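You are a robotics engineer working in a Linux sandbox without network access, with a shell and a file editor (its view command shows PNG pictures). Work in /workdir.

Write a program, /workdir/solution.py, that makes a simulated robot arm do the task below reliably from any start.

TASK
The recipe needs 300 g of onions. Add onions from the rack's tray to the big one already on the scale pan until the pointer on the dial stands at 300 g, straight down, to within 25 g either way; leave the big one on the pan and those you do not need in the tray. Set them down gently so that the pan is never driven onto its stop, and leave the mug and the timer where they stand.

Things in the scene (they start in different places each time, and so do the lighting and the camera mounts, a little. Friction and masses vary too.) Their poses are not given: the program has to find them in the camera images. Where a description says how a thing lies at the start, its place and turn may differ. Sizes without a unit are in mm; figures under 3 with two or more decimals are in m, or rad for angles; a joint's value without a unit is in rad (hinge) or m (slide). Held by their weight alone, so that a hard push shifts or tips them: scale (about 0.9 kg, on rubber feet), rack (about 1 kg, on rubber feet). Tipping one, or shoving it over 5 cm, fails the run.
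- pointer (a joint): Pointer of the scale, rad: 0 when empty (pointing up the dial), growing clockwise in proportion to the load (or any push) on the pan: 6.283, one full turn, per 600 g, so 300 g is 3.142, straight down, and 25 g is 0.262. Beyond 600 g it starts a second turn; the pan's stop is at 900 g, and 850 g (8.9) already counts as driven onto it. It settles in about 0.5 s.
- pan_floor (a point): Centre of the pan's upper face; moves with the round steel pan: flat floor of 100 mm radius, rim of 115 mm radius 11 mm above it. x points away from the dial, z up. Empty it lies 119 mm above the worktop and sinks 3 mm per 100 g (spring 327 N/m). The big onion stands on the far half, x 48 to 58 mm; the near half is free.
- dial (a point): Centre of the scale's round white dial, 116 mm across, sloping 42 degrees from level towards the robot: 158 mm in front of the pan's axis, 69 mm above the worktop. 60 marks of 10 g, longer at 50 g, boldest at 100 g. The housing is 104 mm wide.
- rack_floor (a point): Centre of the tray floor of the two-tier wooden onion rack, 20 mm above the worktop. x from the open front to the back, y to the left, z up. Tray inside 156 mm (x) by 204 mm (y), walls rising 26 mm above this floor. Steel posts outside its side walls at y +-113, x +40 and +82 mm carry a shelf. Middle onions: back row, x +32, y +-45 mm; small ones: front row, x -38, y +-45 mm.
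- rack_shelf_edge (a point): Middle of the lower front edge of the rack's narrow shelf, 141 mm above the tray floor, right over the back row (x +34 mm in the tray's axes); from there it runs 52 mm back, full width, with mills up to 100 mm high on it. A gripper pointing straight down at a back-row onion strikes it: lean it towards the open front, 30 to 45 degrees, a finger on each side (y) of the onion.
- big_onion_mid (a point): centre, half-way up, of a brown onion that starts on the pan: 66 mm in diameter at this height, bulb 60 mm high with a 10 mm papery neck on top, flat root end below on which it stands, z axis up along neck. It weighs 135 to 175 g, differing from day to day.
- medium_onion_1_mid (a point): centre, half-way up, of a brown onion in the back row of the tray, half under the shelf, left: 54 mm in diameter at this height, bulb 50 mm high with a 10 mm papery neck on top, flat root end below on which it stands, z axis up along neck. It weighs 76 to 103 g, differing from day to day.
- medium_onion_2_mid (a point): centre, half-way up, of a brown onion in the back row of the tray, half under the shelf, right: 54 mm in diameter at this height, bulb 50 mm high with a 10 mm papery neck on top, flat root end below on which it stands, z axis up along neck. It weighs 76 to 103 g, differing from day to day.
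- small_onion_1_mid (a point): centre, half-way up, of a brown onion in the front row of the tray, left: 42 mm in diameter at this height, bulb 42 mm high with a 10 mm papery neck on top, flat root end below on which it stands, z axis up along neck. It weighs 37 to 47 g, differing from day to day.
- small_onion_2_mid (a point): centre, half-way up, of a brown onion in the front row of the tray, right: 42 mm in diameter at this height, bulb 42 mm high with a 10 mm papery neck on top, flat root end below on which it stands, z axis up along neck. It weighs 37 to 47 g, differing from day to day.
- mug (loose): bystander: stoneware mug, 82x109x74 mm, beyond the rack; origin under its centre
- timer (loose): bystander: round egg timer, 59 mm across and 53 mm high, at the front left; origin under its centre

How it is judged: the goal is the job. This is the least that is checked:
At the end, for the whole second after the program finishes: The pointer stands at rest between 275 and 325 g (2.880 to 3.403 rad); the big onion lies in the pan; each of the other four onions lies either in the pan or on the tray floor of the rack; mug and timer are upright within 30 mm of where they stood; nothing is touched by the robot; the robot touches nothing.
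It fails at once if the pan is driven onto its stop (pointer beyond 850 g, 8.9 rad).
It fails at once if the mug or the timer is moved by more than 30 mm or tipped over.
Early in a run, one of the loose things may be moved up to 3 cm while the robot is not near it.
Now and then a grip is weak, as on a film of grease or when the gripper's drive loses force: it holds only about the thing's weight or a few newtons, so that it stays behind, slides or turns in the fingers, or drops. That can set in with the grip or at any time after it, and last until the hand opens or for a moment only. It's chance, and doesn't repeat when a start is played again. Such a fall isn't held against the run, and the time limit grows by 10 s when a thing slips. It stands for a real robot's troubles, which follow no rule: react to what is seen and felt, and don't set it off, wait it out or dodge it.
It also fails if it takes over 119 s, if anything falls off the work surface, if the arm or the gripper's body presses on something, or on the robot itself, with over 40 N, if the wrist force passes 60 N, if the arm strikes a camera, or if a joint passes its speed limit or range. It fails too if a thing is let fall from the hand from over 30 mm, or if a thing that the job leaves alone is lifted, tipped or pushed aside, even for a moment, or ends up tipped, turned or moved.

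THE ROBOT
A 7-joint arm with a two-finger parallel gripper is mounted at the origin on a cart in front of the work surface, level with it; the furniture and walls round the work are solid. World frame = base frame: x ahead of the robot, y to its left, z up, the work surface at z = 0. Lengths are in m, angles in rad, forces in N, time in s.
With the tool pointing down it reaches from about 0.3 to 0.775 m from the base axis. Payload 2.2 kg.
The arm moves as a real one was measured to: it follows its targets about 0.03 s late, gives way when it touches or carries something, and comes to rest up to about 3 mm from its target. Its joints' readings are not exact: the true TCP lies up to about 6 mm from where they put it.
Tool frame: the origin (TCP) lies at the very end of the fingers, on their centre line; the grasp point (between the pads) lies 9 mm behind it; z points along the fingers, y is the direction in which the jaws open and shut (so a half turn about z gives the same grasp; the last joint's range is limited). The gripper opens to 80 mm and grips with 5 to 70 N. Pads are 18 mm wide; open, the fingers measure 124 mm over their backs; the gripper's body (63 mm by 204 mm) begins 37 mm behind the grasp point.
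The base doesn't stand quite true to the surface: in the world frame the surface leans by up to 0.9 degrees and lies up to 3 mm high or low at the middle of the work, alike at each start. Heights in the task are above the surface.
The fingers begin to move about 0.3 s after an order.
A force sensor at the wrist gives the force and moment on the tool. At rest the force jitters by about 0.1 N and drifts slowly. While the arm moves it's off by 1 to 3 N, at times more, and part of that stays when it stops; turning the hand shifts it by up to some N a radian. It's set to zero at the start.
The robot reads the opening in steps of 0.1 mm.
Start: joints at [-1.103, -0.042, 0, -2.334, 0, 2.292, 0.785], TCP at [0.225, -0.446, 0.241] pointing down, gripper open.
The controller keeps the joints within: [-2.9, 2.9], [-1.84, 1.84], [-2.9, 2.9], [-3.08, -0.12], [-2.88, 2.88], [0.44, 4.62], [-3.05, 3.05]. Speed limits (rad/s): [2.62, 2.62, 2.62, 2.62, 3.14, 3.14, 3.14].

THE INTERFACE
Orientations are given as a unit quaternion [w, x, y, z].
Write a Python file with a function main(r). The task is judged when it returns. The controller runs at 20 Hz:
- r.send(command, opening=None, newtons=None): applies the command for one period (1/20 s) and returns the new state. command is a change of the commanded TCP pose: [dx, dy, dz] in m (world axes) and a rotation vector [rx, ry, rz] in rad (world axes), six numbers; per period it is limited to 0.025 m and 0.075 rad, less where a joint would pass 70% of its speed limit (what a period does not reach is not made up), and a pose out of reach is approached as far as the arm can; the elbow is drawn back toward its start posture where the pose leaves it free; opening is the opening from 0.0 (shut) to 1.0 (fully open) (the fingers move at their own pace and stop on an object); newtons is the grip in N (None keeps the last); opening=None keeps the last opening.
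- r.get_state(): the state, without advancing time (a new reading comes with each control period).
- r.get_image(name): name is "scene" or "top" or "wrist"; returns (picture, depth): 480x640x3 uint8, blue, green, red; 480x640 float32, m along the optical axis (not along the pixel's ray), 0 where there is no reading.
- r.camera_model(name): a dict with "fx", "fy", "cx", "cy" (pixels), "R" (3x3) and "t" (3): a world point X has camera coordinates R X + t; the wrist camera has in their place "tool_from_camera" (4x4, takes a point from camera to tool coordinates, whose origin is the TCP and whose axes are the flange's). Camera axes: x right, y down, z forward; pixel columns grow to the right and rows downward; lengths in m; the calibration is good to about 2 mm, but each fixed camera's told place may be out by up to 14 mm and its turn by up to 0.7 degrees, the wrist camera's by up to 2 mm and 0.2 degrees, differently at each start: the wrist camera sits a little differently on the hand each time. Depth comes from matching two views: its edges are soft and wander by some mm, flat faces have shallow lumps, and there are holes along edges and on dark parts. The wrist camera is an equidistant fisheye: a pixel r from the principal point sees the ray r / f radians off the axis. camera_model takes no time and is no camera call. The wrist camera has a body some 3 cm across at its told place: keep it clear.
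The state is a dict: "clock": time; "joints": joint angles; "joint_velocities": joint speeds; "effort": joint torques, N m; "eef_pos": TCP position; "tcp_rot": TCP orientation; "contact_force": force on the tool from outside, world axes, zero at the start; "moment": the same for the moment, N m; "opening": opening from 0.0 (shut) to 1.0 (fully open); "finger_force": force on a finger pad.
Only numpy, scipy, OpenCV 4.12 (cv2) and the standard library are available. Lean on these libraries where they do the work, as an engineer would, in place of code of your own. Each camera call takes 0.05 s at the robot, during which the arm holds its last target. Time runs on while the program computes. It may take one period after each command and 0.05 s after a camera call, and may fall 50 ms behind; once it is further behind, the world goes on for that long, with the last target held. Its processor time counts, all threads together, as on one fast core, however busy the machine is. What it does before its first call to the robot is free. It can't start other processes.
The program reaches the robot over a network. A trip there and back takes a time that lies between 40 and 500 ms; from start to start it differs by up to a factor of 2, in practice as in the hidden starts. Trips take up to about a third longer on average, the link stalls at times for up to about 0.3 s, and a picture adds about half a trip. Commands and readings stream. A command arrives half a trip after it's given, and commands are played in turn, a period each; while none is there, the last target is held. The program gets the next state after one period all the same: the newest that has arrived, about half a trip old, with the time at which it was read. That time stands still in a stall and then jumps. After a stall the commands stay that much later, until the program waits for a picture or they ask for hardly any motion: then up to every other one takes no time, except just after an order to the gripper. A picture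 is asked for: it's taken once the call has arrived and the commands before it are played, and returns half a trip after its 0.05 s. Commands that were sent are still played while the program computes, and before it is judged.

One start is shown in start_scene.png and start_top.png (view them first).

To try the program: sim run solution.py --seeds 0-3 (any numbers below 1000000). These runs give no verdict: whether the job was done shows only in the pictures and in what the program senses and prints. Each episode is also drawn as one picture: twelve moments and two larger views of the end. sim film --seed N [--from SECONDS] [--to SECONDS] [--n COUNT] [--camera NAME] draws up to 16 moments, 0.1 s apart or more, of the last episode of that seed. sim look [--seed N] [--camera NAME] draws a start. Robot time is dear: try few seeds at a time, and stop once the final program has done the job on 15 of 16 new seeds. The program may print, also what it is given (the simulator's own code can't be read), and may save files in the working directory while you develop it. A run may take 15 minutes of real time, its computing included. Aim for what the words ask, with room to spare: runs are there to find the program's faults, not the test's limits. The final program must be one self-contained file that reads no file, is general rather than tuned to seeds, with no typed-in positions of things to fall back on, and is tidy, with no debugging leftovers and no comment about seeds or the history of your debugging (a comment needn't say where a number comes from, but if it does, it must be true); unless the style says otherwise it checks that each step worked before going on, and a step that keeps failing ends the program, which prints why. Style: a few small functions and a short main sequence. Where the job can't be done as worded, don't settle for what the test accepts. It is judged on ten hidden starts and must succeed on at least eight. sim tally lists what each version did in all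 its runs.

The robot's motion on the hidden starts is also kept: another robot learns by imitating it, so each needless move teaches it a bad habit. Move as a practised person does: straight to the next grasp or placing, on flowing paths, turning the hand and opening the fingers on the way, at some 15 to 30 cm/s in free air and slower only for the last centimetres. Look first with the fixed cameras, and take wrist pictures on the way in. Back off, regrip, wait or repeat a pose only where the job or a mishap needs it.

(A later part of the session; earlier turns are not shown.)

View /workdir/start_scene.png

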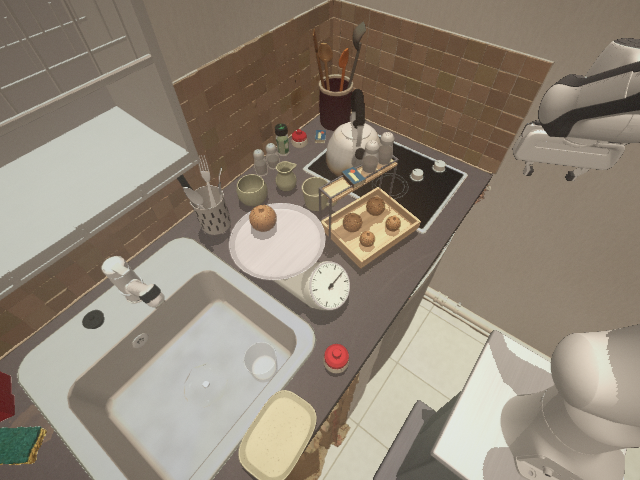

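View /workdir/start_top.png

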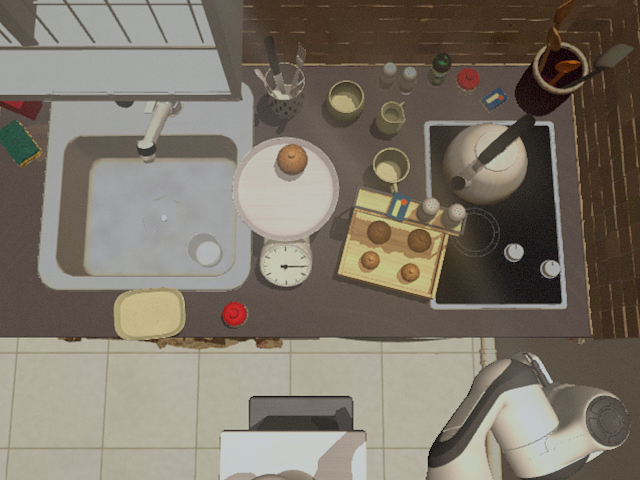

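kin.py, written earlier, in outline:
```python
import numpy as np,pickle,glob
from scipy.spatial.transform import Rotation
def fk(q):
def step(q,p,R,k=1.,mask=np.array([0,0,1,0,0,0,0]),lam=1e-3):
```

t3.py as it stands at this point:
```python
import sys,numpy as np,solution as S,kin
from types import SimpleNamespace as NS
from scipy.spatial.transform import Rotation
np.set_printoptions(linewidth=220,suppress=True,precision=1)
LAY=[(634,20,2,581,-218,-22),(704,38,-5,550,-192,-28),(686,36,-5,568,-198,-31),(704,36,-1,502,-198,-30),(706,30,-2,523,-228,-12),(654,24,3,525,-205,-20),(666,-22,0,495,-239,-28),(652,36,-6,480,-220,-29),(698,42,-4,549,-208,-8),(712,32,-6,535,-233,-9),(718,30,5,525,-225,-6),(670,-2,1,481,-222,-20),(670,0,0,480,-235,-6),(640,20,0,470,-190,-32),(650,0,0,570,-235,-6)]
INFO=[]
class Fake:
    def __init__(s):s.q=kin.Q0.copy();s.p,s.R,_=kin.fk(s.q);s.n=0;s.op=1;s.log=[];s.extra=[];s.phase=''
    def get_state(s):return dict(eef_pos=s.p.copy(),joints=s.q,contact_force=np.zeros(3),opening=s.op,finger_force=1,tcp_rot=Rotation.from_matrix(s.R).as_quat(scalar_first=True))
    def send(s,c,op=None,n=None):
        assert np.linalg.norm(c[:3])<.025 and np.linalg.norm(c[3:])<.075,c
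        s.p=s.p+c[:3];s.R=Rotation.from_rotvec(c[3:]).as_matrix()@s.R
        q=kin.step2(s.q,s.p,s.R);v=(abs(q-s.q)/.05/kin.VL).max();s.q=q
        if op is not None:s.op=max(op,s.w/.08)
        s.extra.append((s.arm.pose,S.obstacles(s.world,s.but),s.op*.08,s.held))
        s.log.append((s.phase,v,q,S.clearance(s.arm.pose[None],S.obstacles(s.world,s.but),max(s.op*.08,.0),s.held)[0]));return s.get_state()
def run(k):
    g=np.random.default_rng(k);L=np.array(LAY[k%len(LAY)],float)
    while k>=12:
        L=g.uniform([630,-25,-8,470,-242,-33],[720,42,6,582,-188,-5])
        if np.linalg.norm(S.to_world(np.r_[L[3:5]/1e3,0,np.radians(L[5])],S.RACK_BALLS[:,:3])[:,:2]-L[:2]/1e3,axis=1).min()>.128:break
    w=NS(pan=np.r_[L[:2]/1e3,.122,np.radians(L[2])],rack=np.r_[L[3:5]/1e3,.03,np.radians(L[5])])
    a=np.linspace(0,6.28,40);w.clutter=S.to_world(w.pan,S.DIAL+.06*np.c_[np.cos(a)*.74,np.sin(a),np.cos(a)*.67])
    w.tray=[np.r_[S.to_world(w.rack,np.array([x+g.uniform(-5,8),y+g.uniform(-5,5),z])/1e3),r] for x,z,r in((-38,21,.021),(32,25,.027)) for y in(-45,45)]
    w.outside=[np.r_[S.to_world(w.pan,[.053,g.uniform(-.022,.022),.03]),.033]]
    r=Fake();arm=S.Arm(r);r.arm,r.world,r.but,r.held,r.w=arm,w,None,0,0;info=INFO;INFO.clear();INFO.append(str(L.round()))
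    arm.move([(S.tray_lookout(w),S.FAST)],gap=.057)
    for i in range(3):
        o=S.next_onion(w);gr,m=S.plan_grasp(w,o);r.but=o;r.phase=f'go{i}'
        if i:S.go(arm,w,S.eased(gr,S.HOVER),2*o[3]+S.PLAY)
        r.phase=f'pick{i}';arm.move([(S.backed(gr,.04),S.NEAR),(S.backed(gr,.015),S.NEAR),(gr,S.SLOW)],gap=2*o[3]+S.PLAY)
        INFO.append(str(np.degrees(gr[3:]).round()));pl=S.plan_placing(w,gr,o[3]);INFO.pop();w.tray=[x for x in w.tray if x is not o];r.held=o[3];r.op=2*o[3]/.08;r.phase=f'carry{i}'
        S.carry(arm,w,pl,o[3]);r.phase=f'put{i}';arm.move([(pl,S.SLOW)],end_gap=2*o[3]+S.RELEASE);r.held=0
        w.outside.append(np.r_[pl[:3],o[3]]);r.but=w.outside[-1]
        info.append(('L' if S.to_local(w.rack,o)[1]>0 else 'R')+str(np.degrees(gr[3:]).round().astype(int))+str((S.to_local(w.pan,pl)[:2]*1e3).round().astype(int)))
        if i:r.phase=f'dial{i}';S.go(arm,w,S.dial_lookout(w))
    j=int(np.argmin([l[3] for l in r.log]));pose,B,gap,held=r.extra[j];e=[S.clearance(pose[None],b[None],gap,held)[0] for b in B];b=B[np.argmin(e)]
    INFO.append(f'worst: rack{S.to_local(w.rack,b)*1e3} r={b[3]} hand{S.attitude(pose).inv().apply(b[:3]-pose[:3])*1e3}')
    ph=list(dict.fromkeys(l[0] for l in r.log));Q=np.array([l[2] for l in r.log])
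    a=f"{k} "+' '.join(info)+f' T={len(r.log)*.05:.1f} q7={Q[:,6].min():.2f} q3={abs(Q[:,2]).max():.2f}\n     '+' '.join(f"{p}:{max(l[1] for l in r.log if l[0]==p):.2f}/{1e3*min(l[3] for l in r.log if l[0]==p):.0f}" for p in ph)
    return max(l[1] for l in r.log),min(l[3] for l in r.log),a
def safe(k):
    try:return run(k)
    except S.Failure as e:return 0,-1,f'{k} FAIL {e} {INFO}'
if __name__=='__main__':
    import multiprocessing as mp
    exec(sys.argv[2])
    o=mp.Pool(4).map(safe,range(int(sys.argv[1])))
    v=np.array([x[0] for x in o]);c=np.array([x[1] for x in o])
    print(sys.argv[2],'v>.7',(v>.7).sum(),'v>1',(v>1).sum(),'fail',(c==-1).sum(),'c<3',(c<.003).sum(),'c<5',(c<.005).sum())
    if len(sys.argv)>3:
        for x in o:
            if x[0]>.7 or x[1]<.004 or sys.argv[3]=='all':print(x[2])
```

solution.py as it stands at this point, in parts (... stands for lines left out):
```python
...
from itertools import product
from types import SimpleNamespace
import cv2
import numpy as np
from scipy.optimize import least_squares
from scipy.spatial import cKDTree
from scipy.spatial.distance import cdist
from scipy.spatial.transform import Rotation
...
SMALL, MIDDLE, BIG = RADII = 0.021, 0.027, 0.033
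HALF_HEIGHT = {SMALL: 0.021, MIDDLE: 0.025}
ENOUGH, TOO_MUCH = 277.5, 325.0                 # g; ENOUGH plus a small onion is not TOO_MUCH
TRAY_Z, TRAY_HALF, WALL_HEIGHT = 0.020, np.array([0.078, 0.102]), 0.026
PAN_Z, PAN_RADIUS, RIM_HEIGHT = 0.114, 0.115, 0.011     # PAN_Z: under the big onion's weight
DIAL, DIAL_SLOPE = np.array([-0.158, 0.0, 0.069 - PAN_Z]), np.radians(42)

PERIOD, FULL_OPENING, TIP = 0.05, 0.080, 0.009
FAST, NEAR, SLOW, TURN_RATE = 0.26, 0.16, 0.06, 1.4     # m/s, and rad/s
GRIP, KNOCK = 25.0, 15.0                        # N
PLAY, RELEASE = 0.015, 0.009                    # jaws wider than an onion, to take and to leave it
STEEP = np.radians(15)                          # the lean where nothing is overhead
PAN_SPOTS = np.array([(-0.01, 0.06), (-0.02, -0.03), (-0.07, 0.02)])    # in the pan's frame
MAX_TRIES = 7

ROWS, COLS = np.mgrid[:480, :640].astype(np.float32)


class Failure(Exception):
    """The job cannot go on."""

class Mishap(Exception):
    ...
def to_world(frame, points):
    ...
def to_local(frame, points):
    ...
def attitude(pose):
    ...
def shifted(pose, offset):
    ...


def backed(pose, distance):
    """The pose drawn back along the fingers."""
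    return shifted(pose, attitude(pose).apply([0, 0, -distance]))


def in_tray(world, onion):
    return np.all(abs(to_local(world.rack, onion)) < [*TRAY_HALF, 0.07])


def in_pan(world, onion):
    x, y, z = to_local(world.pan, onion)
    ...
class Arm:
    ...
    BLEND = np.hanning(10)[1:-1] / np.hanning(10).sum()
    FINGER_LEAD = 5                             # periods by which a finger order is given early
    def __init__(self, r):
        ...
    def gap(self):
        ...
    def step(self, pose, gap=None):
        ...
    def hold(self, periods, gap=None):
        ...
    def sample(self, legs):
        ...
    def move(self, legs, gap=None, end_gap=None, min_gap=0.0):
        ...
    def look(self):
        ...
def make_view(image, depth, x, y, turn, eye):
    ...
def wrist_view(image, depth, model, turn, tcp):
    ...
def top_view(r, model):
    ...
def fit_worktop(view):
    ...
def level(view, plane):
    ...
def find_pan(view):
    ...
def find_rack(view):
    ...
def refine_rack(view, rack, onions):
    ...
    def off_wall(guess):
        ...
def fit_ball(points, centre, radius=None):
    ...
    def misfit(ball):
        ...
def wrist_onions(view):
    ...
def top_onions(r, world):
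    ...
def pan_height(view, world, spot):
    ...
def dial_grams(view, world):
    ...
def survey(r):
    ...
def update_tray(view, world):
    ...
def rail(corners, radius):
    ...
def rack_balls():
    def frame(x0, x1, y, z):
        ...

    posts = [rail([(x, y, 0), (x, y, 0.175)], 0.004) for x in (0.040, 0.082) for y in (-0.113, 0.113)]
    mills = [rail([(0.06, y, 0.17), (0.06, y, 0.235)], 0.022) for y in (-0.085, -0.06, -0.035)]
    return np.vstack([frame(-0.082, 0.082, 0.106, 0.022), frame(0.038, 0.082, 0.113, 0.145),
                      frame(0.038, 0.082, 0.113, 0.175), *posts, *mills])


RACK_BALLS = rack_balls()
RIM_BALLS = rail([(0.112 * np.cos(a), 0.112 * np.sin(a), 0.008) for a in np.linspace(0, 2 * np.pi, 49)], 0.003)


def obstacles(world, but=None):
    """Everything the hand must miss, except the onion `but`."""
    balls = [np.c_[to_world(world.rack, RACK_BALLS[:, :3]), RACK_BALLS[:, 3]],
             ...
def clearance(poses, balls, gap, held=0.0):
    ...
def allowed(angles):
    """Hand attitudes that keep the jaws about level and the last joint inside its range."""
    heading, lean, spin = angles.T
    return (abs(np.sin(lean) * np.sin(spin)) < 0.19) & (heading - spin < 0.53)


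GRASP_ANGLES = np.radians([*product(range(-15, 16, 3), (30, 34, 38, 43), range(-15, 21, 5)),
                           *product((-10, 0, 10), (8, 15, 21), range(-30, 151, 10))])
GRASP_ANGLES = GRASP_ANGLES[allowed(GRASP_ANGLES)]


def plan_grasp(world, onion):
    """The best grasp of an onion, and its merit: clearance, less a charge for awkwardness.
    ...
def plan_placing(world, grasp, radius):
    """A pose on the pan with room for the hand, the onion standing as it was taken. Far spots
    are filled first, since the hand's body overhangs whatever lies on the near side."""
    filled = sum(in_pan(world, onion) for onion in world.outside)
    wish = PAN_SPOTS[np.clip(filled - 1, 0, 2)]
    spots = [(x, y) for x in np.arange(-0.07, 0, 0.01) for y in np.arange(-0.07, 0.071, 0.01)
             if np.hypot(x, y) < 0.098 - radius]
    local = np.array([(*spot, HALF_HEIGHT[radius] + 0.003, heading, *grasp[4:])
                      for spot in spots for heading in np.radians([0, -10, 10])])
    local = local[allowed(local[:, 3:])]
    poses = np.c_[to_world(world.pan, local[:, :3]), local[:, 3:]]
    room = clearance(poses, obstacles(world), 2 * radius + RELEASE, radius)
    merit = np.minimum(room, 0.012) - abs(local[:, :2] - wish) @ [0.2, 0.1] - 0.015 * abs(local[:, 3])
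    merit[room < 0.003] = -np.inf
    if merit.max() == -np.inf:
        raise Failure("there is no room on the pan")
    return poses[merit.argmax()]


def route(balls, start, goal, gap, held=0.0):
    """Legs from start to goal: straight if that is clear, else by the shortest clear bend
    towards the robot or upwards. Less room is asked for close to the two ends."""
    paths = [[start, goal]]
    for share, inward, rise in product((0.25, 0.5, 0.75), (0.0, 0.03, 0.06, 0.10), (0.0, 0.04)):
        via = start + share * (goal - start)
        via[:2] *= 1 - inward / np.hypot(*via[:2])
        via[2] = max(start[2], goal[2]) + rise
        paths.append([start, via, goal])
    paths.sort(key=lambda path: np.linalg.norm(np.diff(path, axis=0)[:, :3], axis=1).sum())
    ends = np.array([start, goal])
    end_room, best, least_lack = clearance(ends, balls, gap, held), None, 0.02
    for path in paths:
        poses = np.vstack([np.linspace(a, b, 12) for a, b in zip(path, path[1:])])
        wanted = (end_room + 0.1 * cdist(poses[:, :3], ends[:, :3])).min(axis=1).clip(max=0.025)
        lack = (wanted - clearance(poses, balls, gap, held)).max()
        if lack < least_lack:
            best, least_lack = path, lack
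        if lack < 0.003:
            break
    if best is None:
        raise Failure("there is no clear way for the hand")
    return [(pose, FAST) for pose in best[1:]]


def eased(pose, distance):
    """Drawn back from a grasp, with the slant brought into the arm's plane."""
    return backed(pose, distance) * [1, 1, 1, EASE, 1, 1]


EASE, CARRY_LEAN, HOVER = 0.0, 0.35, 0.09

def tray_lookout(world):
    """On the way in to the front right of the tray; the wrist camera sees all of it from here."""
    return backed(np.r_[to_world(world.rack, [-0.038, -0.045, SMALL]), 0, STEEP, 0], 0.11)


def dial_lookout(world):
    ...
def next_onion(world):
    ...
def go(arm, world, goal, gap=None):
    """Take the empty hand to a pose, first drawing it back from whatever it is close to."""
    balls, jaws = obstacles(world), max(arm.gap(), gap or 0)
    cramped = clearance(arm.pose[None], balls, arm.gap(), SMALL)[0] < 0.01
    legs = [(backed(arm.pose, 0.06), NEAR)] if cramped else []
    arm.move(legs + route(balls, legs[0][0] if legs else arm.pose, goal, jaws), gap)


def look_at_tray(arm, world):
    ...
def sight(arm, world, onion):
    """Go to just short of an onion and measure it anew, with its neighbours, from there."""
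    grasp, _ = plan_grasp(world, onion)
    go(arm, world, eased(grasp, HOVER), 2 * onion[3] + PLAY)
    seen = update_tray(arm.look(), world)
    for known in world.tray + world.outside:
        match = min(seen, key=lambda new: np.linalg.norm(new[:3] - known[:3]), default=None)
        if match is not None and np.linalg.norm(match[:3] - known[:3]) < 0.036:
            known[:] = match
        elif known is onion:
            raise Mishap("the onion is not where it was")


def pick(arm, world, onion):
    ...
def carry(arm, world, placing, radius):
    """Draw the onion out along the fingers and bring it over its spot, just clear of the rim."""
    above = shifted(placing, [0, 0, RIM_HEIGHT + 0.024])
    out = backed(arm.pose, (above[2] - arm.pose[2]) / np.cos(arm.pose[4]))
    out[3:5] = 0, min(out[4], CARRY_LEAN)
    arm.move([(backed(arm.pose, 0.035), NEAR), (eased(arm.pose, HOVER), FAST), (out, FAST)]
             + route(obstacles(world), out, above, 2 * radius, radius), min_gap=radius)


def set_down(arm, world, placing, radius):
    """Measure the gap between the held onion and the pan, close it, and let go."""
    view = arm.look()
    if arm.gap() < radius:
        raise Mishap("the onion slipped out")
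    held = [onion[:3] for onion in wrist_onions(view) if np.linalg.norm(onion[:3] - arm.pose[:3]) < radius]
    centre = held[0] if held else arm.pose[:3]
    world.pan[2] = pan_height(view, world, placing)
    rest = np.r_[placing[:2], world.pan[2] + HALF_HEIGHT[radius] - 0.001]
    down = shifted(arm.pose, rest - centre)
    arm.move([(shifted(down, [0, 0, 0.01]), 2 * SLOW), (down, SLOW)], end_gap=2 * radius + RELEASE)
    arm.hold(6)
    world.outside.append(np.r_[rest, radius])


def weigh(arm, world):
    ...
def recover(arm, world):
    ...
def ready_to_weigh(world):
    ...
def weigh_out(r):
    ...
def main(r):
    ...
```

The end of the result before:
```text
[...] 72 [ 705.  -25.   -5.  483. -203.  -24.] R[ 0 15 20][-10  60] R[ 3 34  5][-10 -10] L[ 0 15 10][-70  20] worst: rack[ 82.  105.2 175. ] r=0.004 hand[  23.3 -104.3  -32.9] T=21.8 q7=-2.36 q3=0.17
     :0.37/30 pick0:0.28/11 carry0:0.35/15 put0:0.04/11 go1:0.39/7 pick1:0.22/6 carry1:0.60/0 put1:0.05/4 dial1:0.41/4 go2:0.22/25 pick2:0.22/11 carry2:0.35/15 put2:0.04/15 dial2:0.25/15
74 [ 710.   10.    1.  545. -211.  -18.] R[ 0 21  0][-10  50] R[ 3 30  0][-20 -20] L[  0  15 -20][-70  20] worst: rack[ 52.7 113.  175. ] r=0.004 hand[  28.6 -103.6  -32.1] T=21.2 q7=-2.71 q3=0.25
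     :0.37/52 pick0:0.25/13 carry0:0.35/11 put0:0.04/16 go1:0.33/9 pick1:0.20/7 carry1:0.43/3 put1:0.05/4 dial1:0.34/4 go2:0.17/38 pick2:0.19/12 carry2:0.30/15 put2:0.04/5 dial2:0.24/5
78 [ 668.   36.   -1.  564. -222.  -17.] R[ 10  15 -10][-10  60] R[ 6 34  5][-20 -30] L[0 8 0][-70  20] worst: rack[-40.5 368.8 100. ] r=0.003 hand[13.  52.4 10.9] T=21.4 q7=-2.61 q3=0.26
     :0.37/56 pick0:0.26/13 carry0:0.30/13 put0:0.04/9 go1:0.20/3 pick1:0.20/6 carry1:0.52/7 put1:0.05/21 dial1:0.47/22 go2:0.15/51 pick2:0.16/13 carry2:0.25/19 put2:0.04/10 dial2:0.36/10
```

```bash
cd /workdir; cat > shelf.py <<'E'
import pickle,glob,numpy as np,solution as S,cv2
from scipy.spatial.transform import Rotation
class R:
    def __init__(s,d):s.d=d
    def get_image(s,n):return s.d[n]
    def camera_model(s,n):return s.d[n+'_m']
img=np.full((1100,2000,3),255,'u1')
for g in np.arange(-.15,.151,.01):
    for ox in(400,1400):cv2.line(img,(int(ox+g*3500),0),(int(ox+g*3500),1100),(220,220,220) if abs(g)>1e-6 else (0,0,0))
for g in np.arange(-.03,.29,.01):cv2.line(img,(0,int(1000-g*3500)),(2000,int(1000-g*3500)),(220,220,220) if abs(g%.1)>1e-6 and abs(g%.1-.1)>1e-6 else (0,0,0))
for f in sorted(glob.glob('data/w_*.pkl')):
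    d=pickle.load(open(f,'rb'));r=R(d);w=S.survey(r)
    t=S.level(S.top_view(r,w.top_model),w.worktop);Ps=[(S.to_local(w.rack,t.points.reshape(-1,3)[np.isfinite(t.points[...,0]).ravel()]),(255,0,0))]
    for k in range(4):
        s=d['w'][k][2];v=S.wrist_view(*d['w'][k][0],d['wrist_m'],Rotation.from_quat(s['tcp_rot'],scalar_first=True),s['eef_pos'])
        if k<2:S.update_tray(v,w)
        p=v.points[::2,::2].reshape(-1,3);p=p[np.isfinite(p[:,0])&(np.linalg.norm(p-s['eef_pos'],axis=1)>.085)];Ps.append((S.to_local(w.rack,p),(0,0,255)))
    for P,c in Ps:
      for p in P[(abs(P[:,0])<.1)&(abs(P[:,1])<.13)&(P[:,2]>-.03)&(P[:,2]<.28)]:
        img[int(1000-p[2]*3500)%1100,int(400+p[0]*3500)]=c;img[int(1000-p[2]*3500)%1100,int(1400+p[1]*3500)]=c
cv2.imwrite('v.png',cv2.erode(img,np.ones((2,2))))
E
python3 shelf.py
```

View /workdir/v.png

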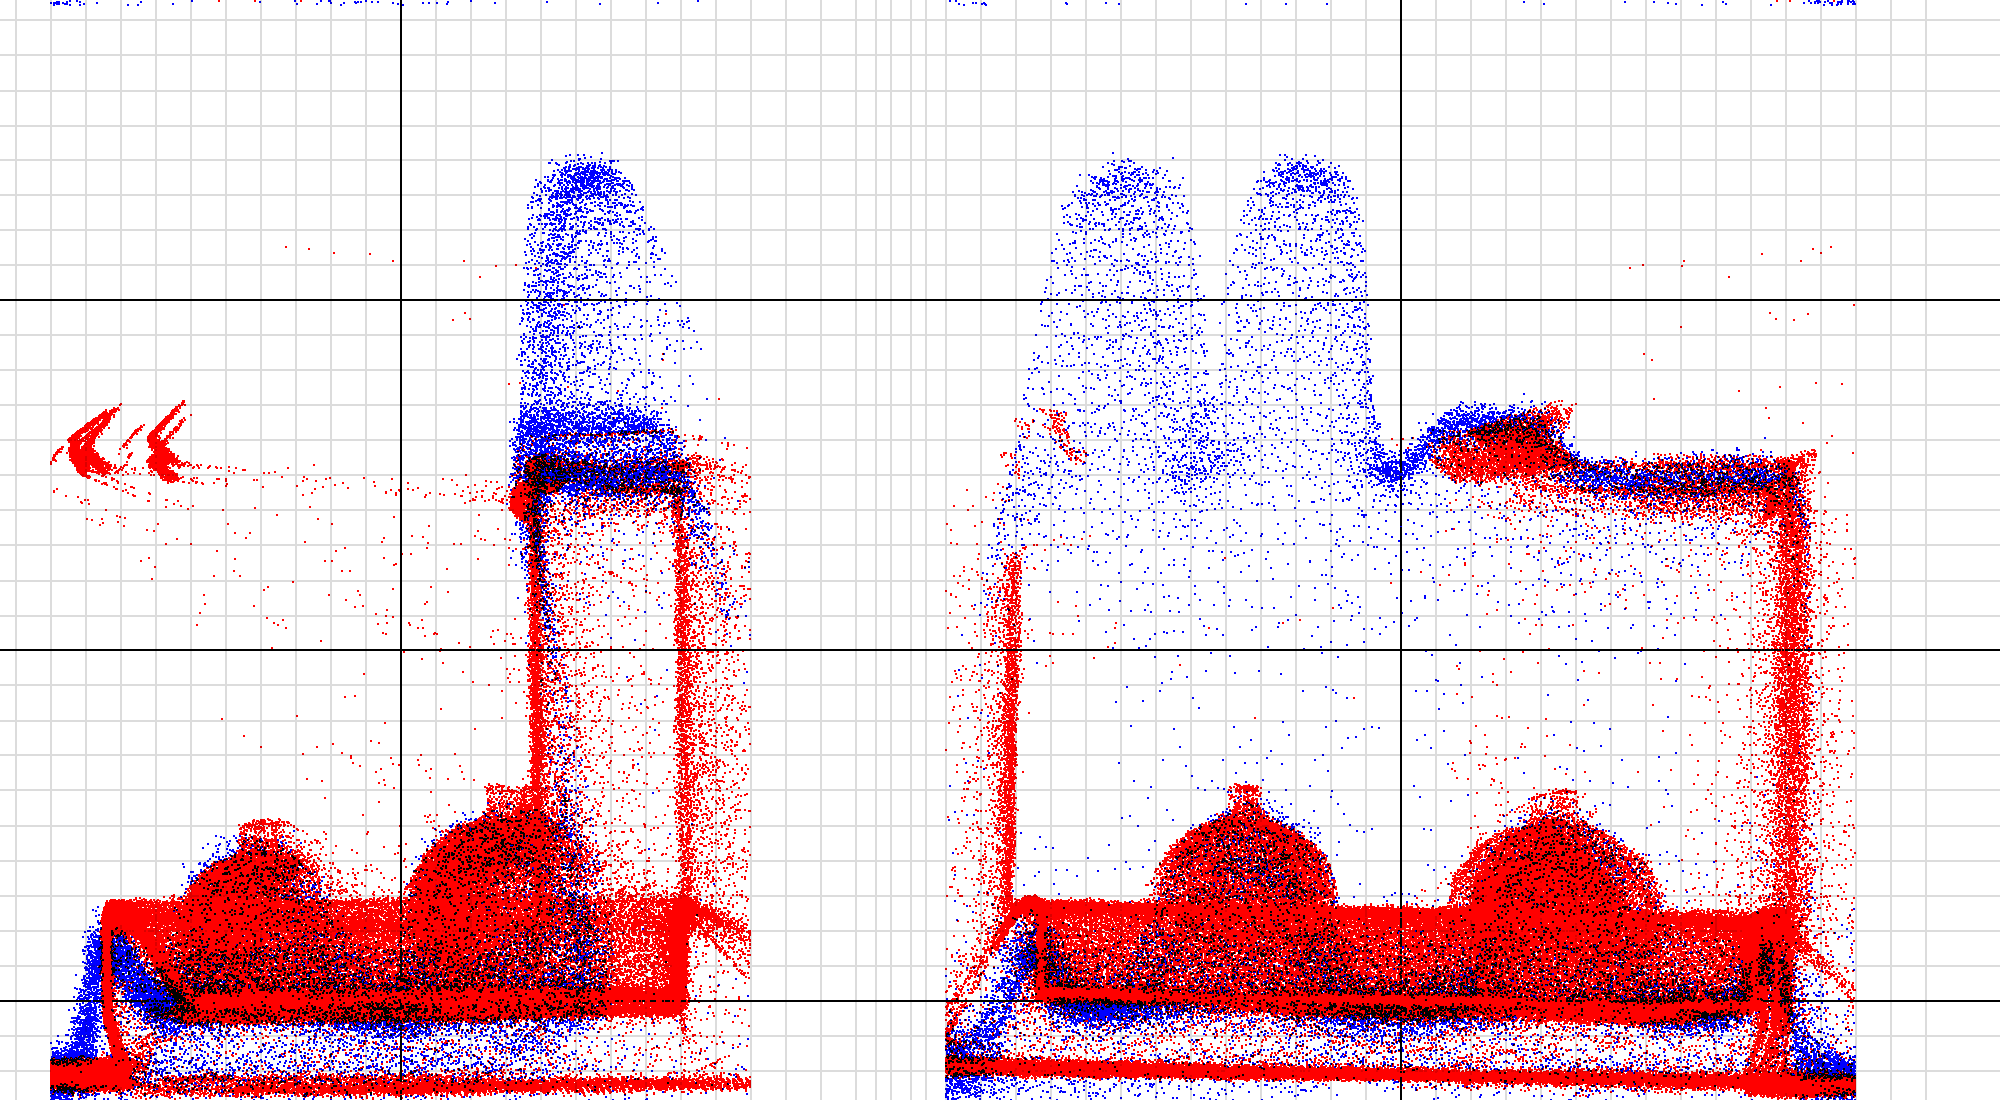

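```bash
cd /workdir; python3 - <<'E'
s=open('solution.py').read()
a=s.index("    posts = [");b=s.index("RACK_BALLS =")
s=s[:a]+'''    posts = [rail([(x, y, 0), (x, y, 0.15)], 0.004) for x in (0.040, 0.082) for y in (-0.113, 0.113)]
    mills = rail([(0.055, 0.03, 0.155), (0.055, -0.03, 0.17), (0.055, -0.03, 0.225),
                  (0.055, -0.08, 0.225), (0.055, -0.08, 0.17)], 0.02)
    return np.vstack([frame(-0.082, 0.082, 0.106, 0.022), frame(0.038, 0.082, 0.113, 0.145),
                      frame(0.038, 0.082, 0.113, 0.156), *posts, mills])


'''+s[b:]
s=s.replace("np.radians([0, -10, 10])])","np.radians([10, 0, -10, -30, -55, -80])])")
s=s.replace("""    return (abs(np.sin(lean) * np.sin(spin)) < 0.19) & (heading - spin < 0.53)""","""    return (np.sin(lean) * abs(np.sin(spin)) < 0.19) & (np.sin(lean) * abs(np.sin(heading)) < 0.27) & (heading - spin < 0.53)""")
s=s.replace("- 0.015 * abs(local[:, 3])","- 0.006 * abs(local[:, 3])")
s=s.replace("""    arm.move([(shifted(down, [0, 0, 0.01])""","""    arm.move([(shifted(down, [0, 0, 0.01])""")
s=s.replace("(8, 15, 21), range","(8, 15), range")
open('solution.py','w').write(s)
E
export OPENBLAS_NUM_THREADS=1;  python3 t3.py 100 "" v
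```

```text
 v>.7 15 v>1 11 fail 3 c<3 6 c<5 15
6 [ 666.  -22.    0.  495. -239.  -28.] R[10  8  0][-10  50] R[ 0 34  5][-20 -30] L[-10   8  20][-70  20] worst: rack[35.8 43.3 56. ] r=0.005 hand[ -3.6  87.4 -25.8] T=21.0 q7=-2.53 q3=0.32
     :0.38/29 pick0:0.21/12 carry0:0.28/13 put0:0.04/18 go1:0.35/7 pick1:0.21/6 carry1:0.56/6 put1:0.08/9 dial1:0.94/9 go2:0.17/51 pick2:0.22/13 carry2:0.28/13 put2:0.04/16 dial2:0.40/16
7 [ 652.   36.   -6.  480. -220.  -29.] R[ 0 15  0][-10  60] R[ 6 30 10][-20 -30] L[ 0 15  0][-70  20] worst: rack[-42.6 395.5 100. ] r=0.003 hand[10.3 51.4 14. ] T=21.7 q7=-2.40 q3=0.21
     :0.38/23 pick0:0.22/12 carry0:0.35/13 put0:0.04/11 go1:0.29/3 pick1:0.22/9 carry1:0.47/9 put1:0.05/24 dial1:0.36/24 go2:0.12/60 pick2:0.21/17 carry2:0.34/13 put2:0.05/12 dial2:0.33/12
15 [ 692.   30.   -3.  475. -211.  -29.] R[  0  15 -20][-10  50] R[ 0 34  5][-20 -30] L[ 0 15 10][-70  20] worst: rack[  40.  -113.    71.1] r=0.004 hand[-33.9 -68.8 -32.8] T=22.0 q7=-2.71 q3=0.52
     :0.38/21 pick0:0.23/13 carry0:0.36/15 put0:0.04/16 go1:0.63/8 pick1:0.22/8 carry1:3.12/8 put1:0.07/14 dial1:0.52/14 go2:0.19/57 pick2:0.22/10 carry2:0.35/18 put2:0.05/14 dial2:0.26/14
22 [ 707.   31.   -7.  532. -209.  -32.] R[  0  15 -10][-10  60] R[-3 30  5][-20 -30] L[ 0 15  0][-70  20] worst: rack[-53.6 377.7 100. ] r=0.003 hand[ 8.  53.1 12.2] T=21.6 q7=-2.52 q3=0.23
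     :0.37/34 pick0:0.20/13 carry0:0.32/15 put0:0.04/10 go1:0.34/3 pick1:0.21/5 carry1:0.44/7 put1:0.05/17 dial1:0.33/24 go2:0.14/57 pick2:0.19/11 carry2:0.31/15 put2:0.04/12 dial2:0.29/12
24 [ 660.    2.    0.  527. -212.  -17.] R[ 0 15 20][-10  60] R[ 3 34  0][-60 -20] L[ 0 15 30][-70  30] worst: rack[ 13.  206.5 120. ] r=0.027 hand[-46.4 -19.5   8.4] T=21.2 q7=-2.36 q3=0.57
     :0.37/45 pick0:0.28/11 carry0:0.31/11 put0:0.04/11 go1:0.30/7 pick1:0.20/7 carry1:0.55/7 put1:0.15/14 dial1:1.43/14 go2:0.26/36 pick2:0.20/9 carry2:0.32/9 put2:0.05/3 dial2:0.63/3
25 [ 644.  -25.   -5.  511. -242.  -28.] R[ 0 15 20][-10  60] R[ 3 34 10][-20 -30] L[10 15 20][-70  20] worst: rack[-32.  354.1 100. ] r=0.003 hand[12.1 49.4 18.2] T=20.8 q7=-2.37 q3=0.45
     :0.38/35 pick0:0.28/13 carry0:0.32/13 put0:0.04/11 go1:0.22/7 pick1:0.21/8 carry1:0.55/8 put1:0.08/11 dial1:1.10/12 go2:0.17/51 pick2:0.29/10 carry2:0.35/10 put2:0.05/18 dial2:0.41/18
34 [ 630.   33.   -5.  543. -216.  -11.] R[10 15 20][-10  50] R[12 34  5][-20 -30] L[ 0 15 20][-70  20] worst: rack[36.9 41.8 25. ] r=0.027 hand[11.5 84.2  1.2] T=21.1 q7=-2.36 q3=0.55
     :0.37/48 pick0:0.19/14 carry0:0.30/14 put0:0.04/17 go1:0.26/8 pick1:0.34/7 carry1:0.53/8 put1:0.09/13 dial1:1.12/13 go2:0.16/45 pick2:0.19/11 carry2:0.31/12 put2:0.05/17 dial2:0.40/17
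40 [ 696.   21.    5.  477. -205.   -7.] L[ 0 15 10][-10  50] L[  6  34 -10][-20 -30] R[ 0 15  0][-70  20] worst: rack[-82.   58.9  22. ] r=0.004 hand[ 96.9  25.5 -59.7] T=22.3 q7=-2.60 q3=0.22
     :0.38/34 pick0:0.18/13 carry0:0.37/18 put0:0.04/20 go1:0.37/8 pick1:0.23/7 carry1:1.05/8 put1:0.05/12 dial1:0.45/12 go2:0.24/37 pick2:0.21/13 carry2:0.35/17 put2:0.05/14 dial2:0.24/14
43 [ 655.   -6.   -2.  470. -225.   -6.] R[10 15 10][-10  50] R[15 30  0][-20 -30] L[ 0 15 10][-70  20] worst: rack[40.  40.3 25. ] r=0.027 hand[ 4.  80.9  1.7] T=21.7 q7=-2.97 q3=0.29
     :0.38/32 pick0:0.22/12 carry0:0.35/12 put0:0.04/19 go1:0.51/4 pick1:0.42/4 carry1:0.47/4 put1:0.06/13 dial1:0.50/13 go2:0.16/31 pick2:0.23/11 carry2:0.37/15 put2:0.05/16 dial2:0.26/16
45 [ 682.   10.    3.  561. -214.  -11.] R[10 15 20][-10  60] R[ 9 34  0][-60 -20] L[-10  15  10][  0 -10] worst: rack[121.4 276.5 122. ] r=0.033 hand[-48.7  32.3  18. ] T=21.1 q7=-2.40 q3=0.48
     :0.37/52 pick0:0.19/14 carry0:0.29/14 put0:0.04/11 go1:0.30/7 pick1:0.26/8 carry1:0.52/8 put1:0.07/14 dial1:1.15/14 go2:0.12/53 pick2:0.22/11 carry2:0.30/13 put2:0.04/7 dial2:0.34/7
46 [ 687.   27.   -1.  554. -194.  -19.] R[ 0 15 20][-10  60] R[ 0 30  0][-40 -10] L[ 0 15 30][-20 -70] worst: rack[  27.3 -106.    22. ] r=0.004 hand[ -2.2 -56.9   9. ] T=21.7 q7=-2.35 q3=0.20
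     :0.37/50 pick0:0.27/11 carry0:0.30/14 put0:0.04/11 go1:0.31/7 pick1:0.20/5 carry1:0.43/8 put1:0.05/10 dial1:0.44/10 go2:0.24/42 pick2:0.19/13 carry2:0.82/14 put2:0.04/9 dial2:0.55/9
51 [ 715.   -4.   -4.  495. -200.  -27.] R[  0  15 -20][-10  50] R[ 3 34 10][-20 -30] L[ 0 15  0][-70  20] worst: rack[  40.  -113.    63.2] r=0.004 hand[-30.8 -66.5 -29.3] T=21.7 q7=-2.71 q3=0.46
     :0.37/28 pick0:0.22/13 carry0:0.36/13 put0:0.04/12 go1:0.37/7 pick1:0.21/7 carry1:1.52/7 put1:0.08/9 dial1:0.84/8 go2:0.21/39 pick2:0.21/14 carry2:0.34/18 put2:0.04/14 dial2:0.30/14
59 [ 683.   30.   -6.  512. -232.  -29.] R[ 0 15  0][-10  60] R[ 0 30  5][-20 -30] L[ 0 15 10][-70  20] worst: rack[-42.9 401.2 100. ] r=0.003 hand[10.7 51.3 13.9] T=21.8 q7=-2.36 q3=0.23
     :0.38/33 pick0:0.20/12 carry0:0.33/12 put0:0.04/11 go1:0.25/3 pick1:0.21/7 carry1:0.45/7 put1:0.05/24 dial1:0.35/24 go2:0.12/68 pick2:0.20/11 carry2:0.32/14 put2:0.05/12 dial2:0.26/12
61 FAIL there is no room on the pan ['[ 664.   27.    1.  549. -219.   -5.]', 'L[0 8 0][-10  50]', 'L[  6  30 -10][-40 -10]', '[ 0. 15.  0.]']
65 [ 655.  -22.   -6.  471. -225.  -32.] R[  0  15 -20][-10  60] R[-6 34  0][-20 -20] L[ 0 15 30][-70  20] worst: rack[-26.8 353.9 100. ] r=0.003 hand[-3.5 52.6 12.8] T=21.2 q7=-2.73 q3=0.34
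     :0.38/18 pick0:0.23/14 carry0:0.36/15 put0:0.04/10 go1:0.51/3 pick1:0.22/9 carry1:1.02/9 put1:0.12/13 dial1:1.06/13 go2:0.26/59 pick2:0.22/11 carry2:0.35/12 put2:0.05/14 dial2:0.50/14
67 [ 658.   -1.   -7.  572. -230.  -33.] R[ 0 15  0][-10  50] R[-6 30  5][-20 -30] L[12 30 -5][-70  20] worst: rack[-94.8 135.8 100. ] r=0.003 hand[-31.1 106.2 -35. ] T=20.8 q7=-2.55 q3=0.30
     :0.37/45 pick0:0.19/15 carry0:0.29/15 put0:0.04/12 go1:0.18/8 pick1:0.20/7 carry1:0.41/9 put1:0.05/14 dial1:0.36/14 go2:0.28/35 pick2:0.36/7 carry2:0.62/6 put2:0.07/16 dial2:1.40/16
68 [ 674.   32.    1.  540. -189.  -14.] R[10 15  0][-10  50] R[ 6 30  0][-50 -20] L[ 0 15 20][-70  30] worst: rack[ 55.1 292.  116. ] r=0.021 hand[-25.5  56.2  13.9] T=21.4 q7=-2.51 q3=0.24
     :0.37/49 pick0:0.20/13 carry0:0.32/13 put0:0.04/20 go1:0.34/8 pick1:0.21/12 carry1:0.55/12 put1:0.06/13 dial1:1.12/13 go2:0.16/49 pick2:0.20/13 carry2:0.32/13 put2:0.05/3 dial2:0.65/3
69 FAIL there is no room on the pan ['[ 682.   10.    4.  552. -216.  -10.]', 'R[ 0 15 10][-10  50]', 'R[12 34  5][-60 -10]', '[12. 30. 10.]']
73 [ 674.   -5.   -4.  580. -230.  -32.] R[  0  15 -20][-10  50] R[ 0 30  5][-20 -30] L[ 9 30 -5][-70  20] worst: rack[  11.7 -106.    22. ] r=0.004 hand[ 15.6 -56.7  -4.4] T=20.7 q7=-2.62 q3=0.32
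     :0.37/48 pick0:0.19/12 carry0:0.29/13 put0:0.04/17 go1:0.22/8 pick1:0.19/5 carry1:0.41/7 put1:0.05/14 dial1:0.35/15 go2:0.29/38 pick2:0.27/9 carry2:0.43/8 put2:0.06/11 dial2:0.71/12
75 [ 713.   38.    4.  471. -220.  -10.] R[ 10   8 -20][-10  50] L[ 9 30 -5][-20 -30] L[10  8  0][-70  20] worst: rack[ 11.7 106.   22. ] r=0.004 hand[14.4 60.7 -3.9] T=22.2 q7=-2.87 q3=0.66
     :0.38/33 pick0:0.42/11 carry0:0.35/12 put0:0.04/11 go1:0.98/7 pick1:0.32/7 carry1:3.43/8 put1:0.07/13 dial1:0.31/13 go2:0.24/30 pick2:0.22/11 carry2:0.31/17 put2:0.04/12 dial2:0.37/12
83 FAIL there is no room on the pan ['[ 658.  -22.    1.  504. -223.  -26.]', 'R[ 0 15 20][-10  60]', 'R[ 0 34  0][-60 -20]', '[15. 30.  5.]']
88 [ 649.   22.    2.  547. -206.  -30.] R[  0  15 -10][-10  60] R[ 0 30 10][-20 -30] L[15 30 20][-70  20] worst: rack[-105.4  326.1  100. ] r=0.003 hand[ 8.9 52.2 12. ] T=21.0 q7=-2.51 q3=0.26
     :0.37/40 pick0:0.19/13 carry0:0.32/15 put0:0.04/10 go1:0.23/3 pick1:0.20/8 carry1:0.43/9 put1:0.05/17 dial1:0.36/17 go2:0.32/51 pick2:0.39/11 carry2:0.48/11 put2:0.06/17 dial2:0.51/17
97 [ 691.    4.   -1.  580. -232.  -12.] L[ 0 15 10][-10  50] R[ 9 30  0][-50 -30] R[ 0 15  0][-70  30] worst: rack[32.3 48.4 56. ] r=0.005 hand[ -3.3  95.9 -29.9] T=21.6 q7=-2.51 q3=0.25
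     :0.37/56 pick0:0.14/13 carry0:0.29/14 put0:0.04/19 go1:0.27/8 pick1:0.25/2 carry1:0.39/2 put1:0.05/14 dial1:0.62/14 go2:0.12/61 pick2:0.18/10 carry2:0.28/13 put2:0.05/7 dial2:0.73/7
```

```bash
cd /workdir; cat > sv.py <<'E'
import kin,numpy as np,solution as S
np.set_printoptions(linewidth=200,suppress=True,precision=0)
for z in(.06,.10,.14,.19,.23):
  print('z',z,'lean',np.arange(14,44,3))
  for r in(.44,.48,.52,.56,.6):
    q=np.array([0,.3,0,-2.4,0,2.9,-2.356]);o=[]
    for l in np.arange(14,44,3):
        p=np.array([r,0,z,0,np.radians(l),0]);R=S.attitude(p).as_matrix()
        for i in range(4):q=kin.step(q,p[:3]+R[:,2]*.009,R,0,lam=.01)
        o.append(np.linalg.svd(kin.fk(q)[2])[1][-1]*1e3)
    print(r,np.array(o))
E
python3 sv.py
```

```text
z 0.06 lean [14 17 20 23 26 29 32 35 38 41]
0.44 [118. 123. 134. 148. 160. 170. 178. 183. 183. 183.]
0.48 [137. 133. 137. 145. 156. 167. 177. 186. 193. 199.]
0.52 [161. 150. 146. 149. 155. 164. 174. 184. 193. 201.]
0.56 [188. 173. 162. 158. 159. 165. 172. 181. 190. 199.]
0.6 [212. 198. 183. 174. 169. 169. 173. 179. 187. 196.]
z 0.1 lean [14 17 20 23 26 29 32 35 38 41]
0.44 [ 76.  65.  73.  93. 114. 132. 147. 159. 168. 170.]
0.48 [113.  95.  89.  97. 111. 128. 144. 158. 169. 179.]
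0.52 [147. 126. 113. 110. 116. 127. 141. 155. 167. 179.]
0.56 [181. 158. 141. 131. 128. 132. 141. 153. 165. 176.]
0.6 [213. 190. 170. 155. 146. 144. 147. 154. 163. 173.]
z 0.14 lean [14 17 20 23 26 29 32 35 38 41]
0.44 [102.  62.  25.  17.  49.  78. 102. 122. 138. 150.]
0.48 [125.  90.  60.  44.  52.  74.  97. 118. 136. 151.]
0.52 [154. 123.  96.  77.  72.  80.  97. 115. 133. 149.]
0.56 [185. 156. 130. 110.  98.  96. 103. 116. 131. 147.]
0.6 [213. 190. 164. 143. 127. 118. 117. 123. 133. 145.]
z 0.19 lean [14 17 20 23 26 29 32 35 38 41]
0.44 [185. 152. 120.  89.  62.  47.  52.  70.  89. 107.]
0.48 [181. 146. 111.  76.  41.  12.  27.  55.  81. 103.]
0.52 [191. 157. 122.  88.  56.  29.  29.  51.  76. 100.]
0.56 [210. 178. 146. 115.  86.  64.  54.  61.  78.  98.]
0.6 [212. 204. 174. 146. 120.  98.  84.  81.  88. 102.]
z 0.23 lean [14 17 20 23 26 29 32 35 38 41]
0.44 [206. 199. 189. 163. 137. 114.  94.  81.  78.  84.]
0.48 [224. 200. 171. 140. 110.  81.  57.  45.  50.  67.]
0.52 [227. 198. 166. 133. 100.  68.  36.  10.  28.  54.]
0.56 [220. 207. 175. 143. 111.  79.  49.  26.  30.  52.]
0.6 [210. 213. 195. 164. 134. 105.  79.  60.  53.  62.]
```

```bash
cd /workdir; python3 - <<'E'
s=open('solution.py').read()
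a=s.index("def eased");b=s.index("def tray_lookout")
s=s[:a]+s[b:]
s=s.replace('''def in_tray(''','''def eased(pose, most_lean=STEEP):
    """The pose with its slant brought into the arm's plane and limited, the jaws lying as before.
    The hand travels so: leaning far while high up, the arm would pass through a singularity."""
    return np.r_[pose[:3], 0, min(pose[4], most_lean), pose[5] - pose[3]]


def in_tray(''')
s=s.replace("MAX_TRIES = 7","MAX_TRIES = 7\nHOVER = 0.075")
s=s.replace("eased(grasp, HOVER)","eased(backed(grasp, HOVER), np.inf)")
s=s.replace('''    out = backed(arm.pose, (above[2] - arm.pose[2]) / np.cos(arm.pose[4]))
    out[3:5] = 0, min(out[4], CARRY_LEAN)
    arm.move([(backed(arm.pose, 0.035), NEAR), (eased(arm.pose, HOVER), FAST), (out, FAST)]
             + route(obstacles(world), out, above, 2 * radius, radius), min_gap=radius)''','''    free = eased(backed(arm.pose, HOVER))
    out = backed(free, (above[2] - free[2]) / np.cos(free[4]))
    arm.move([(backed(arm.pose, 0.03), NEAR), (free, FAST), (out, FAST)]
             + route(obstacles(world), out, above, 2 * radius, radius), min_gap=radius)''')
s=s.replace('''    legs = [(backed(arm.pose, 0.06), NEAR)] if cramped else []
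    arm.move(legs + route(balls, legs[0][0] if legs else arm.pose, goal, jaws), gap)''','''    free = eased(backed(arm.pose, 0.06) if cramped else arm.pose)
    arm.move([(free, NEAR)] + route(balls, free, goal, jaws), gap)''')
s=s.replace('''    paths = [[start, goal]]
''','''    arrival, goal = goal, eased(goal)
    paths = [[start, goal]]
''').replace("for pose in best[1:]]","for pose in [*best[1:], arrival]]")
s=s.replace("- 0.006 * abs(local[:, 3])","- 0.04 * np.sin(grasp[4]) ** 2 * abs(local[:, 3])")
s=s.replace("np.radians([10, 0, -10, -30, -55, -80])","np.radians([10, 0, -10, -25, -40, -60, -80])")
open('solution.py','w').write(s)
s=open('t3.py').read()
s=s.replace("S.eased(gr,S.HOVER)","S.eased(S.backed(gr,S.HOVER),np.inf)")
s=s.replace("if op is not None:s.op=max(op,s.w/.08)","s.ops.append(op)\n        if len(s.ops)>6 and s.ops[-7] is not None and not s.held:s.op=s.ops[-7]").replace("s.extra=[];","s.extra=[];s.ops=[];").replace("r.held=0\n","r.held=0;r.op=(2*o[3]+S.RELEASE)/.08;r.ops=[]\n")
open('t3.py','w').write(s)
E
export OPENBLAS_NUM_THREADS=1;  python3 t3.py 100 "" v
```

```text
 v>.7 7 v>1 1 fail 1 c<3 3 c<5 100
24 [ 660.    2.    0.  527. -212.  -17.] R[ 0 15 20][-10  60] R[ 3 34  0][-60 -20] L[ 0 15 30][-70  30] worst: rack[ 13.  206.5 120. ] r=0.027 hand[-44.7 -23.5   7.4] T=21.5 q7=-2.45 q3=0.52
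     :0.37/45 pick0:0.28/11 carry0:0.31/11 put0:0.04/16 go1:0.60/4 pick1:0.20/7 carry1:1.07/7 put1:0.07/15 dial1:1.20/14 go2:0.27/31 pick2:0.20/9 carry2:0.35/9 put2:0.05/3 dial2:0.50/5
25 [ 644.  -25.   -5.  511. -242.  -28.] R[ 0 15 20][-10  60] R[ 3 34 10][-20 -30] L[10 15 20][-70  20] worst: rack[-14.7 305.5 116. ] r=0.021 hand[-0.  -0.   7.4] T=21.1 q7=-2.38 q3=0.41
     :0.38/35 pick0:0.28/13 carry0:0.32/13 put0:0.04/15 go1:0.61/4 pick1:0.20/8 carry1:0.83/8 put1:0.06/11 dial1:0.89/12 go2:0.16/43 pick2:0.20/10 carry2:0.32/10 put2:0.05/18 dial2:0.41/18
31 [ 711.  -20.    1.  523. -205.  -32.] R[0 8 0][-10  60] R[ 0 34 10][-50 -20] L[  0  15 -10][-70  30] worst: rack[ 31.4 212.4 120. ] r=0.027 hand[-39.7 -32.2  17.7] T=21.5 q7=-2.51 q3=0.50
     :0.37/31 pick0:0.20/11 carry0:0.31/14 put0:0.04/18 go1:0.62/4 pick1:0.20/7 carry1:0.83/8 put1:0.06/12 dial1:0.87/12 go2:0.16/28 pick2:0.19/14 carry2:0.41/11 put2:0.04/4 dial2:0.52/5
43 [ 655.   -6.   -2.  470. -225.   -6.] R[10 15 10][-10  50] R[15 30  0][-20 -30] L[ 0 15 10][-70  20] worst: rack[40.  40.3 25. ] r=0.027 hand[ 4.  80.9  1.7] T=21.9 q7=-2.75 q3=0.35
     :0.38/32 pick0:0.22/12 carry0:0.34/12 put0:0.04/23 go1:0.54/4 pick1:0.53/4 carry1:0.57/4 put1:0.05/11 dial1:0.40/11 go2:0.16/29 pick2:0.23/11 carry2:0.37/15 put2:0.05/17 dial2:0.26/16
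45 [ 682.   10.    3.  561. -214.  -11.] R[10 15 20][-10  60] R[ 9 34  0][-20 -10] L[-10  15  10][-70  30] worst: rack[ 38. 113. 145.] r=0.004 hand[  21.  -110.5  -42.9] T=21.4 q7=-2.52 q3=0.23
     :0.37/52 pick0:0.19/14 carry0:0.29/14 put0:0.04/16 go1:0.60/4 pick1:0.33/8 carry1:0.61/8 put1:0.05/3 dial1:0.48/3 go2:0.16/44 pick2:0.19/11 carry2:0.30/13 put2:0.05/15 dial2:0.40/16
65 [ 655.  -22.   -6.  471. -225.  -32.] R[  0  15 -20][-10  60] R[-6 34  0][-20 -20] L[ 0 15 30][-70  20] worst: rack[ 11.6 319.1 116. ] r=0.021 hand[-0.  -0.   1.2] T=21.6 q7=-2.73 q3=0.30
     :0.38/18 pick0:0.23/14 carry0:0.36/15 put0:0.04/10 go1:0.70/4 pick1:0.22/9 carry1:0.70/9 put1:0.06/10 dial1:0.49/10 go2:0.23/54 pick2:0.22/11 carry2:0.35/12 put2:0.05/16 dial2:0.48/14
67 [ 658.   -1.   -7.  572. -230.  -33.] R[ 0 15  0][-10  50] R[-6 30  5][-20 -30] L[12 30 -5][-70  20] worst: rack[-82.2 279.4 116. ] r=0.021 hand[0.  0.  0.2] T=21.2 q7=-2.70 q3=0.35
     :0.37/45 pick0:0.19/15 carry0:0.29/15 put0:0.04/13 go1:0.50/4 pick1:0.21/7 carry1:0.57/9 put1:0.05/19 dial1:0.41/14 go2:0.53/24 pick2:0.44/9 carry2:0.74/7 put2:0.07/12 dial2:0.85/10
68 [ 674.   32.    1.  540. -189.  -14.] R[10 15  0][-10  50] R[ 6 30  0][-50 -20] L[ 0 15 20][-70  30] worst: rack[ 55.1 292.  116. ] r=0.021 hand[-0.  -0.   3.4] T=21.5 q7=-2.55 q3=0.36
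     :0.37/49 pick0:0.20/13 carry0:0.32/13 put0:0.04/21 go1:0.51/4 pick1:0.23/12 carry1:0.79/12 put1:0.06/17 dial1:0.71/14 go2:0.16/45 pick2:0.20/13 carry2:0.32/12 put2:0.05/6 dial2:0.51/5
69 [ 682.   10.    4.  552. -216.  -10.] R[ 0 15 10][-10  50] R[12 34  5][-50 -20] L[12 30 10][-70  30] worst: rack[ 66.1 291.9 116. ] r=0.021 hand[ 0.  -0.   1.2] T=22.0 q7=-2.52 q3=0.49
     :0.37/50 pick0:0.18/12 carry0:0.30/14 put0:0.04/24 go1:0.60/4 pick1:0.44/8 carry1:0.96/8 put1:0.06/14 dial1:0.97/12 go2:0.55/50 pick2:0.43/13 carry2:0.87/9 put2:0.07/5 dial2:0.80/6
83 FAIL there is no room on the pan ['[ 658.  -22.    1.  504. -223.  -26.]', 'R[ 0 15 20][-10  60]', 'R[ 0 34  0][-60  10]', '[15. 30.  5.]']
97 [ 691.    4.   -1.  580. -232.  -12.] L[ 0 15 10][-10  50] R[ 9 30  0][-50 -30] R[ 0 15  0][-70  30] worst: rack[32.3 48.4 56. ] r=0.005 hand[ -3.3  95.9 -29.9] T=22.0 q7=-2.58 q3=0.25
     :0.37/56 pick0:0.14/13 carry0:0.29/14 put0:0.04/23 go1:0.51/4 pick1:0.30/2 carry1:0.54/2 put1:0.05/18 dial1:0.47/14 go2:0.13/57 pick2:0.18/10 carry2:0.38/13 put2:0.04/9 dial2:0.52/8
```

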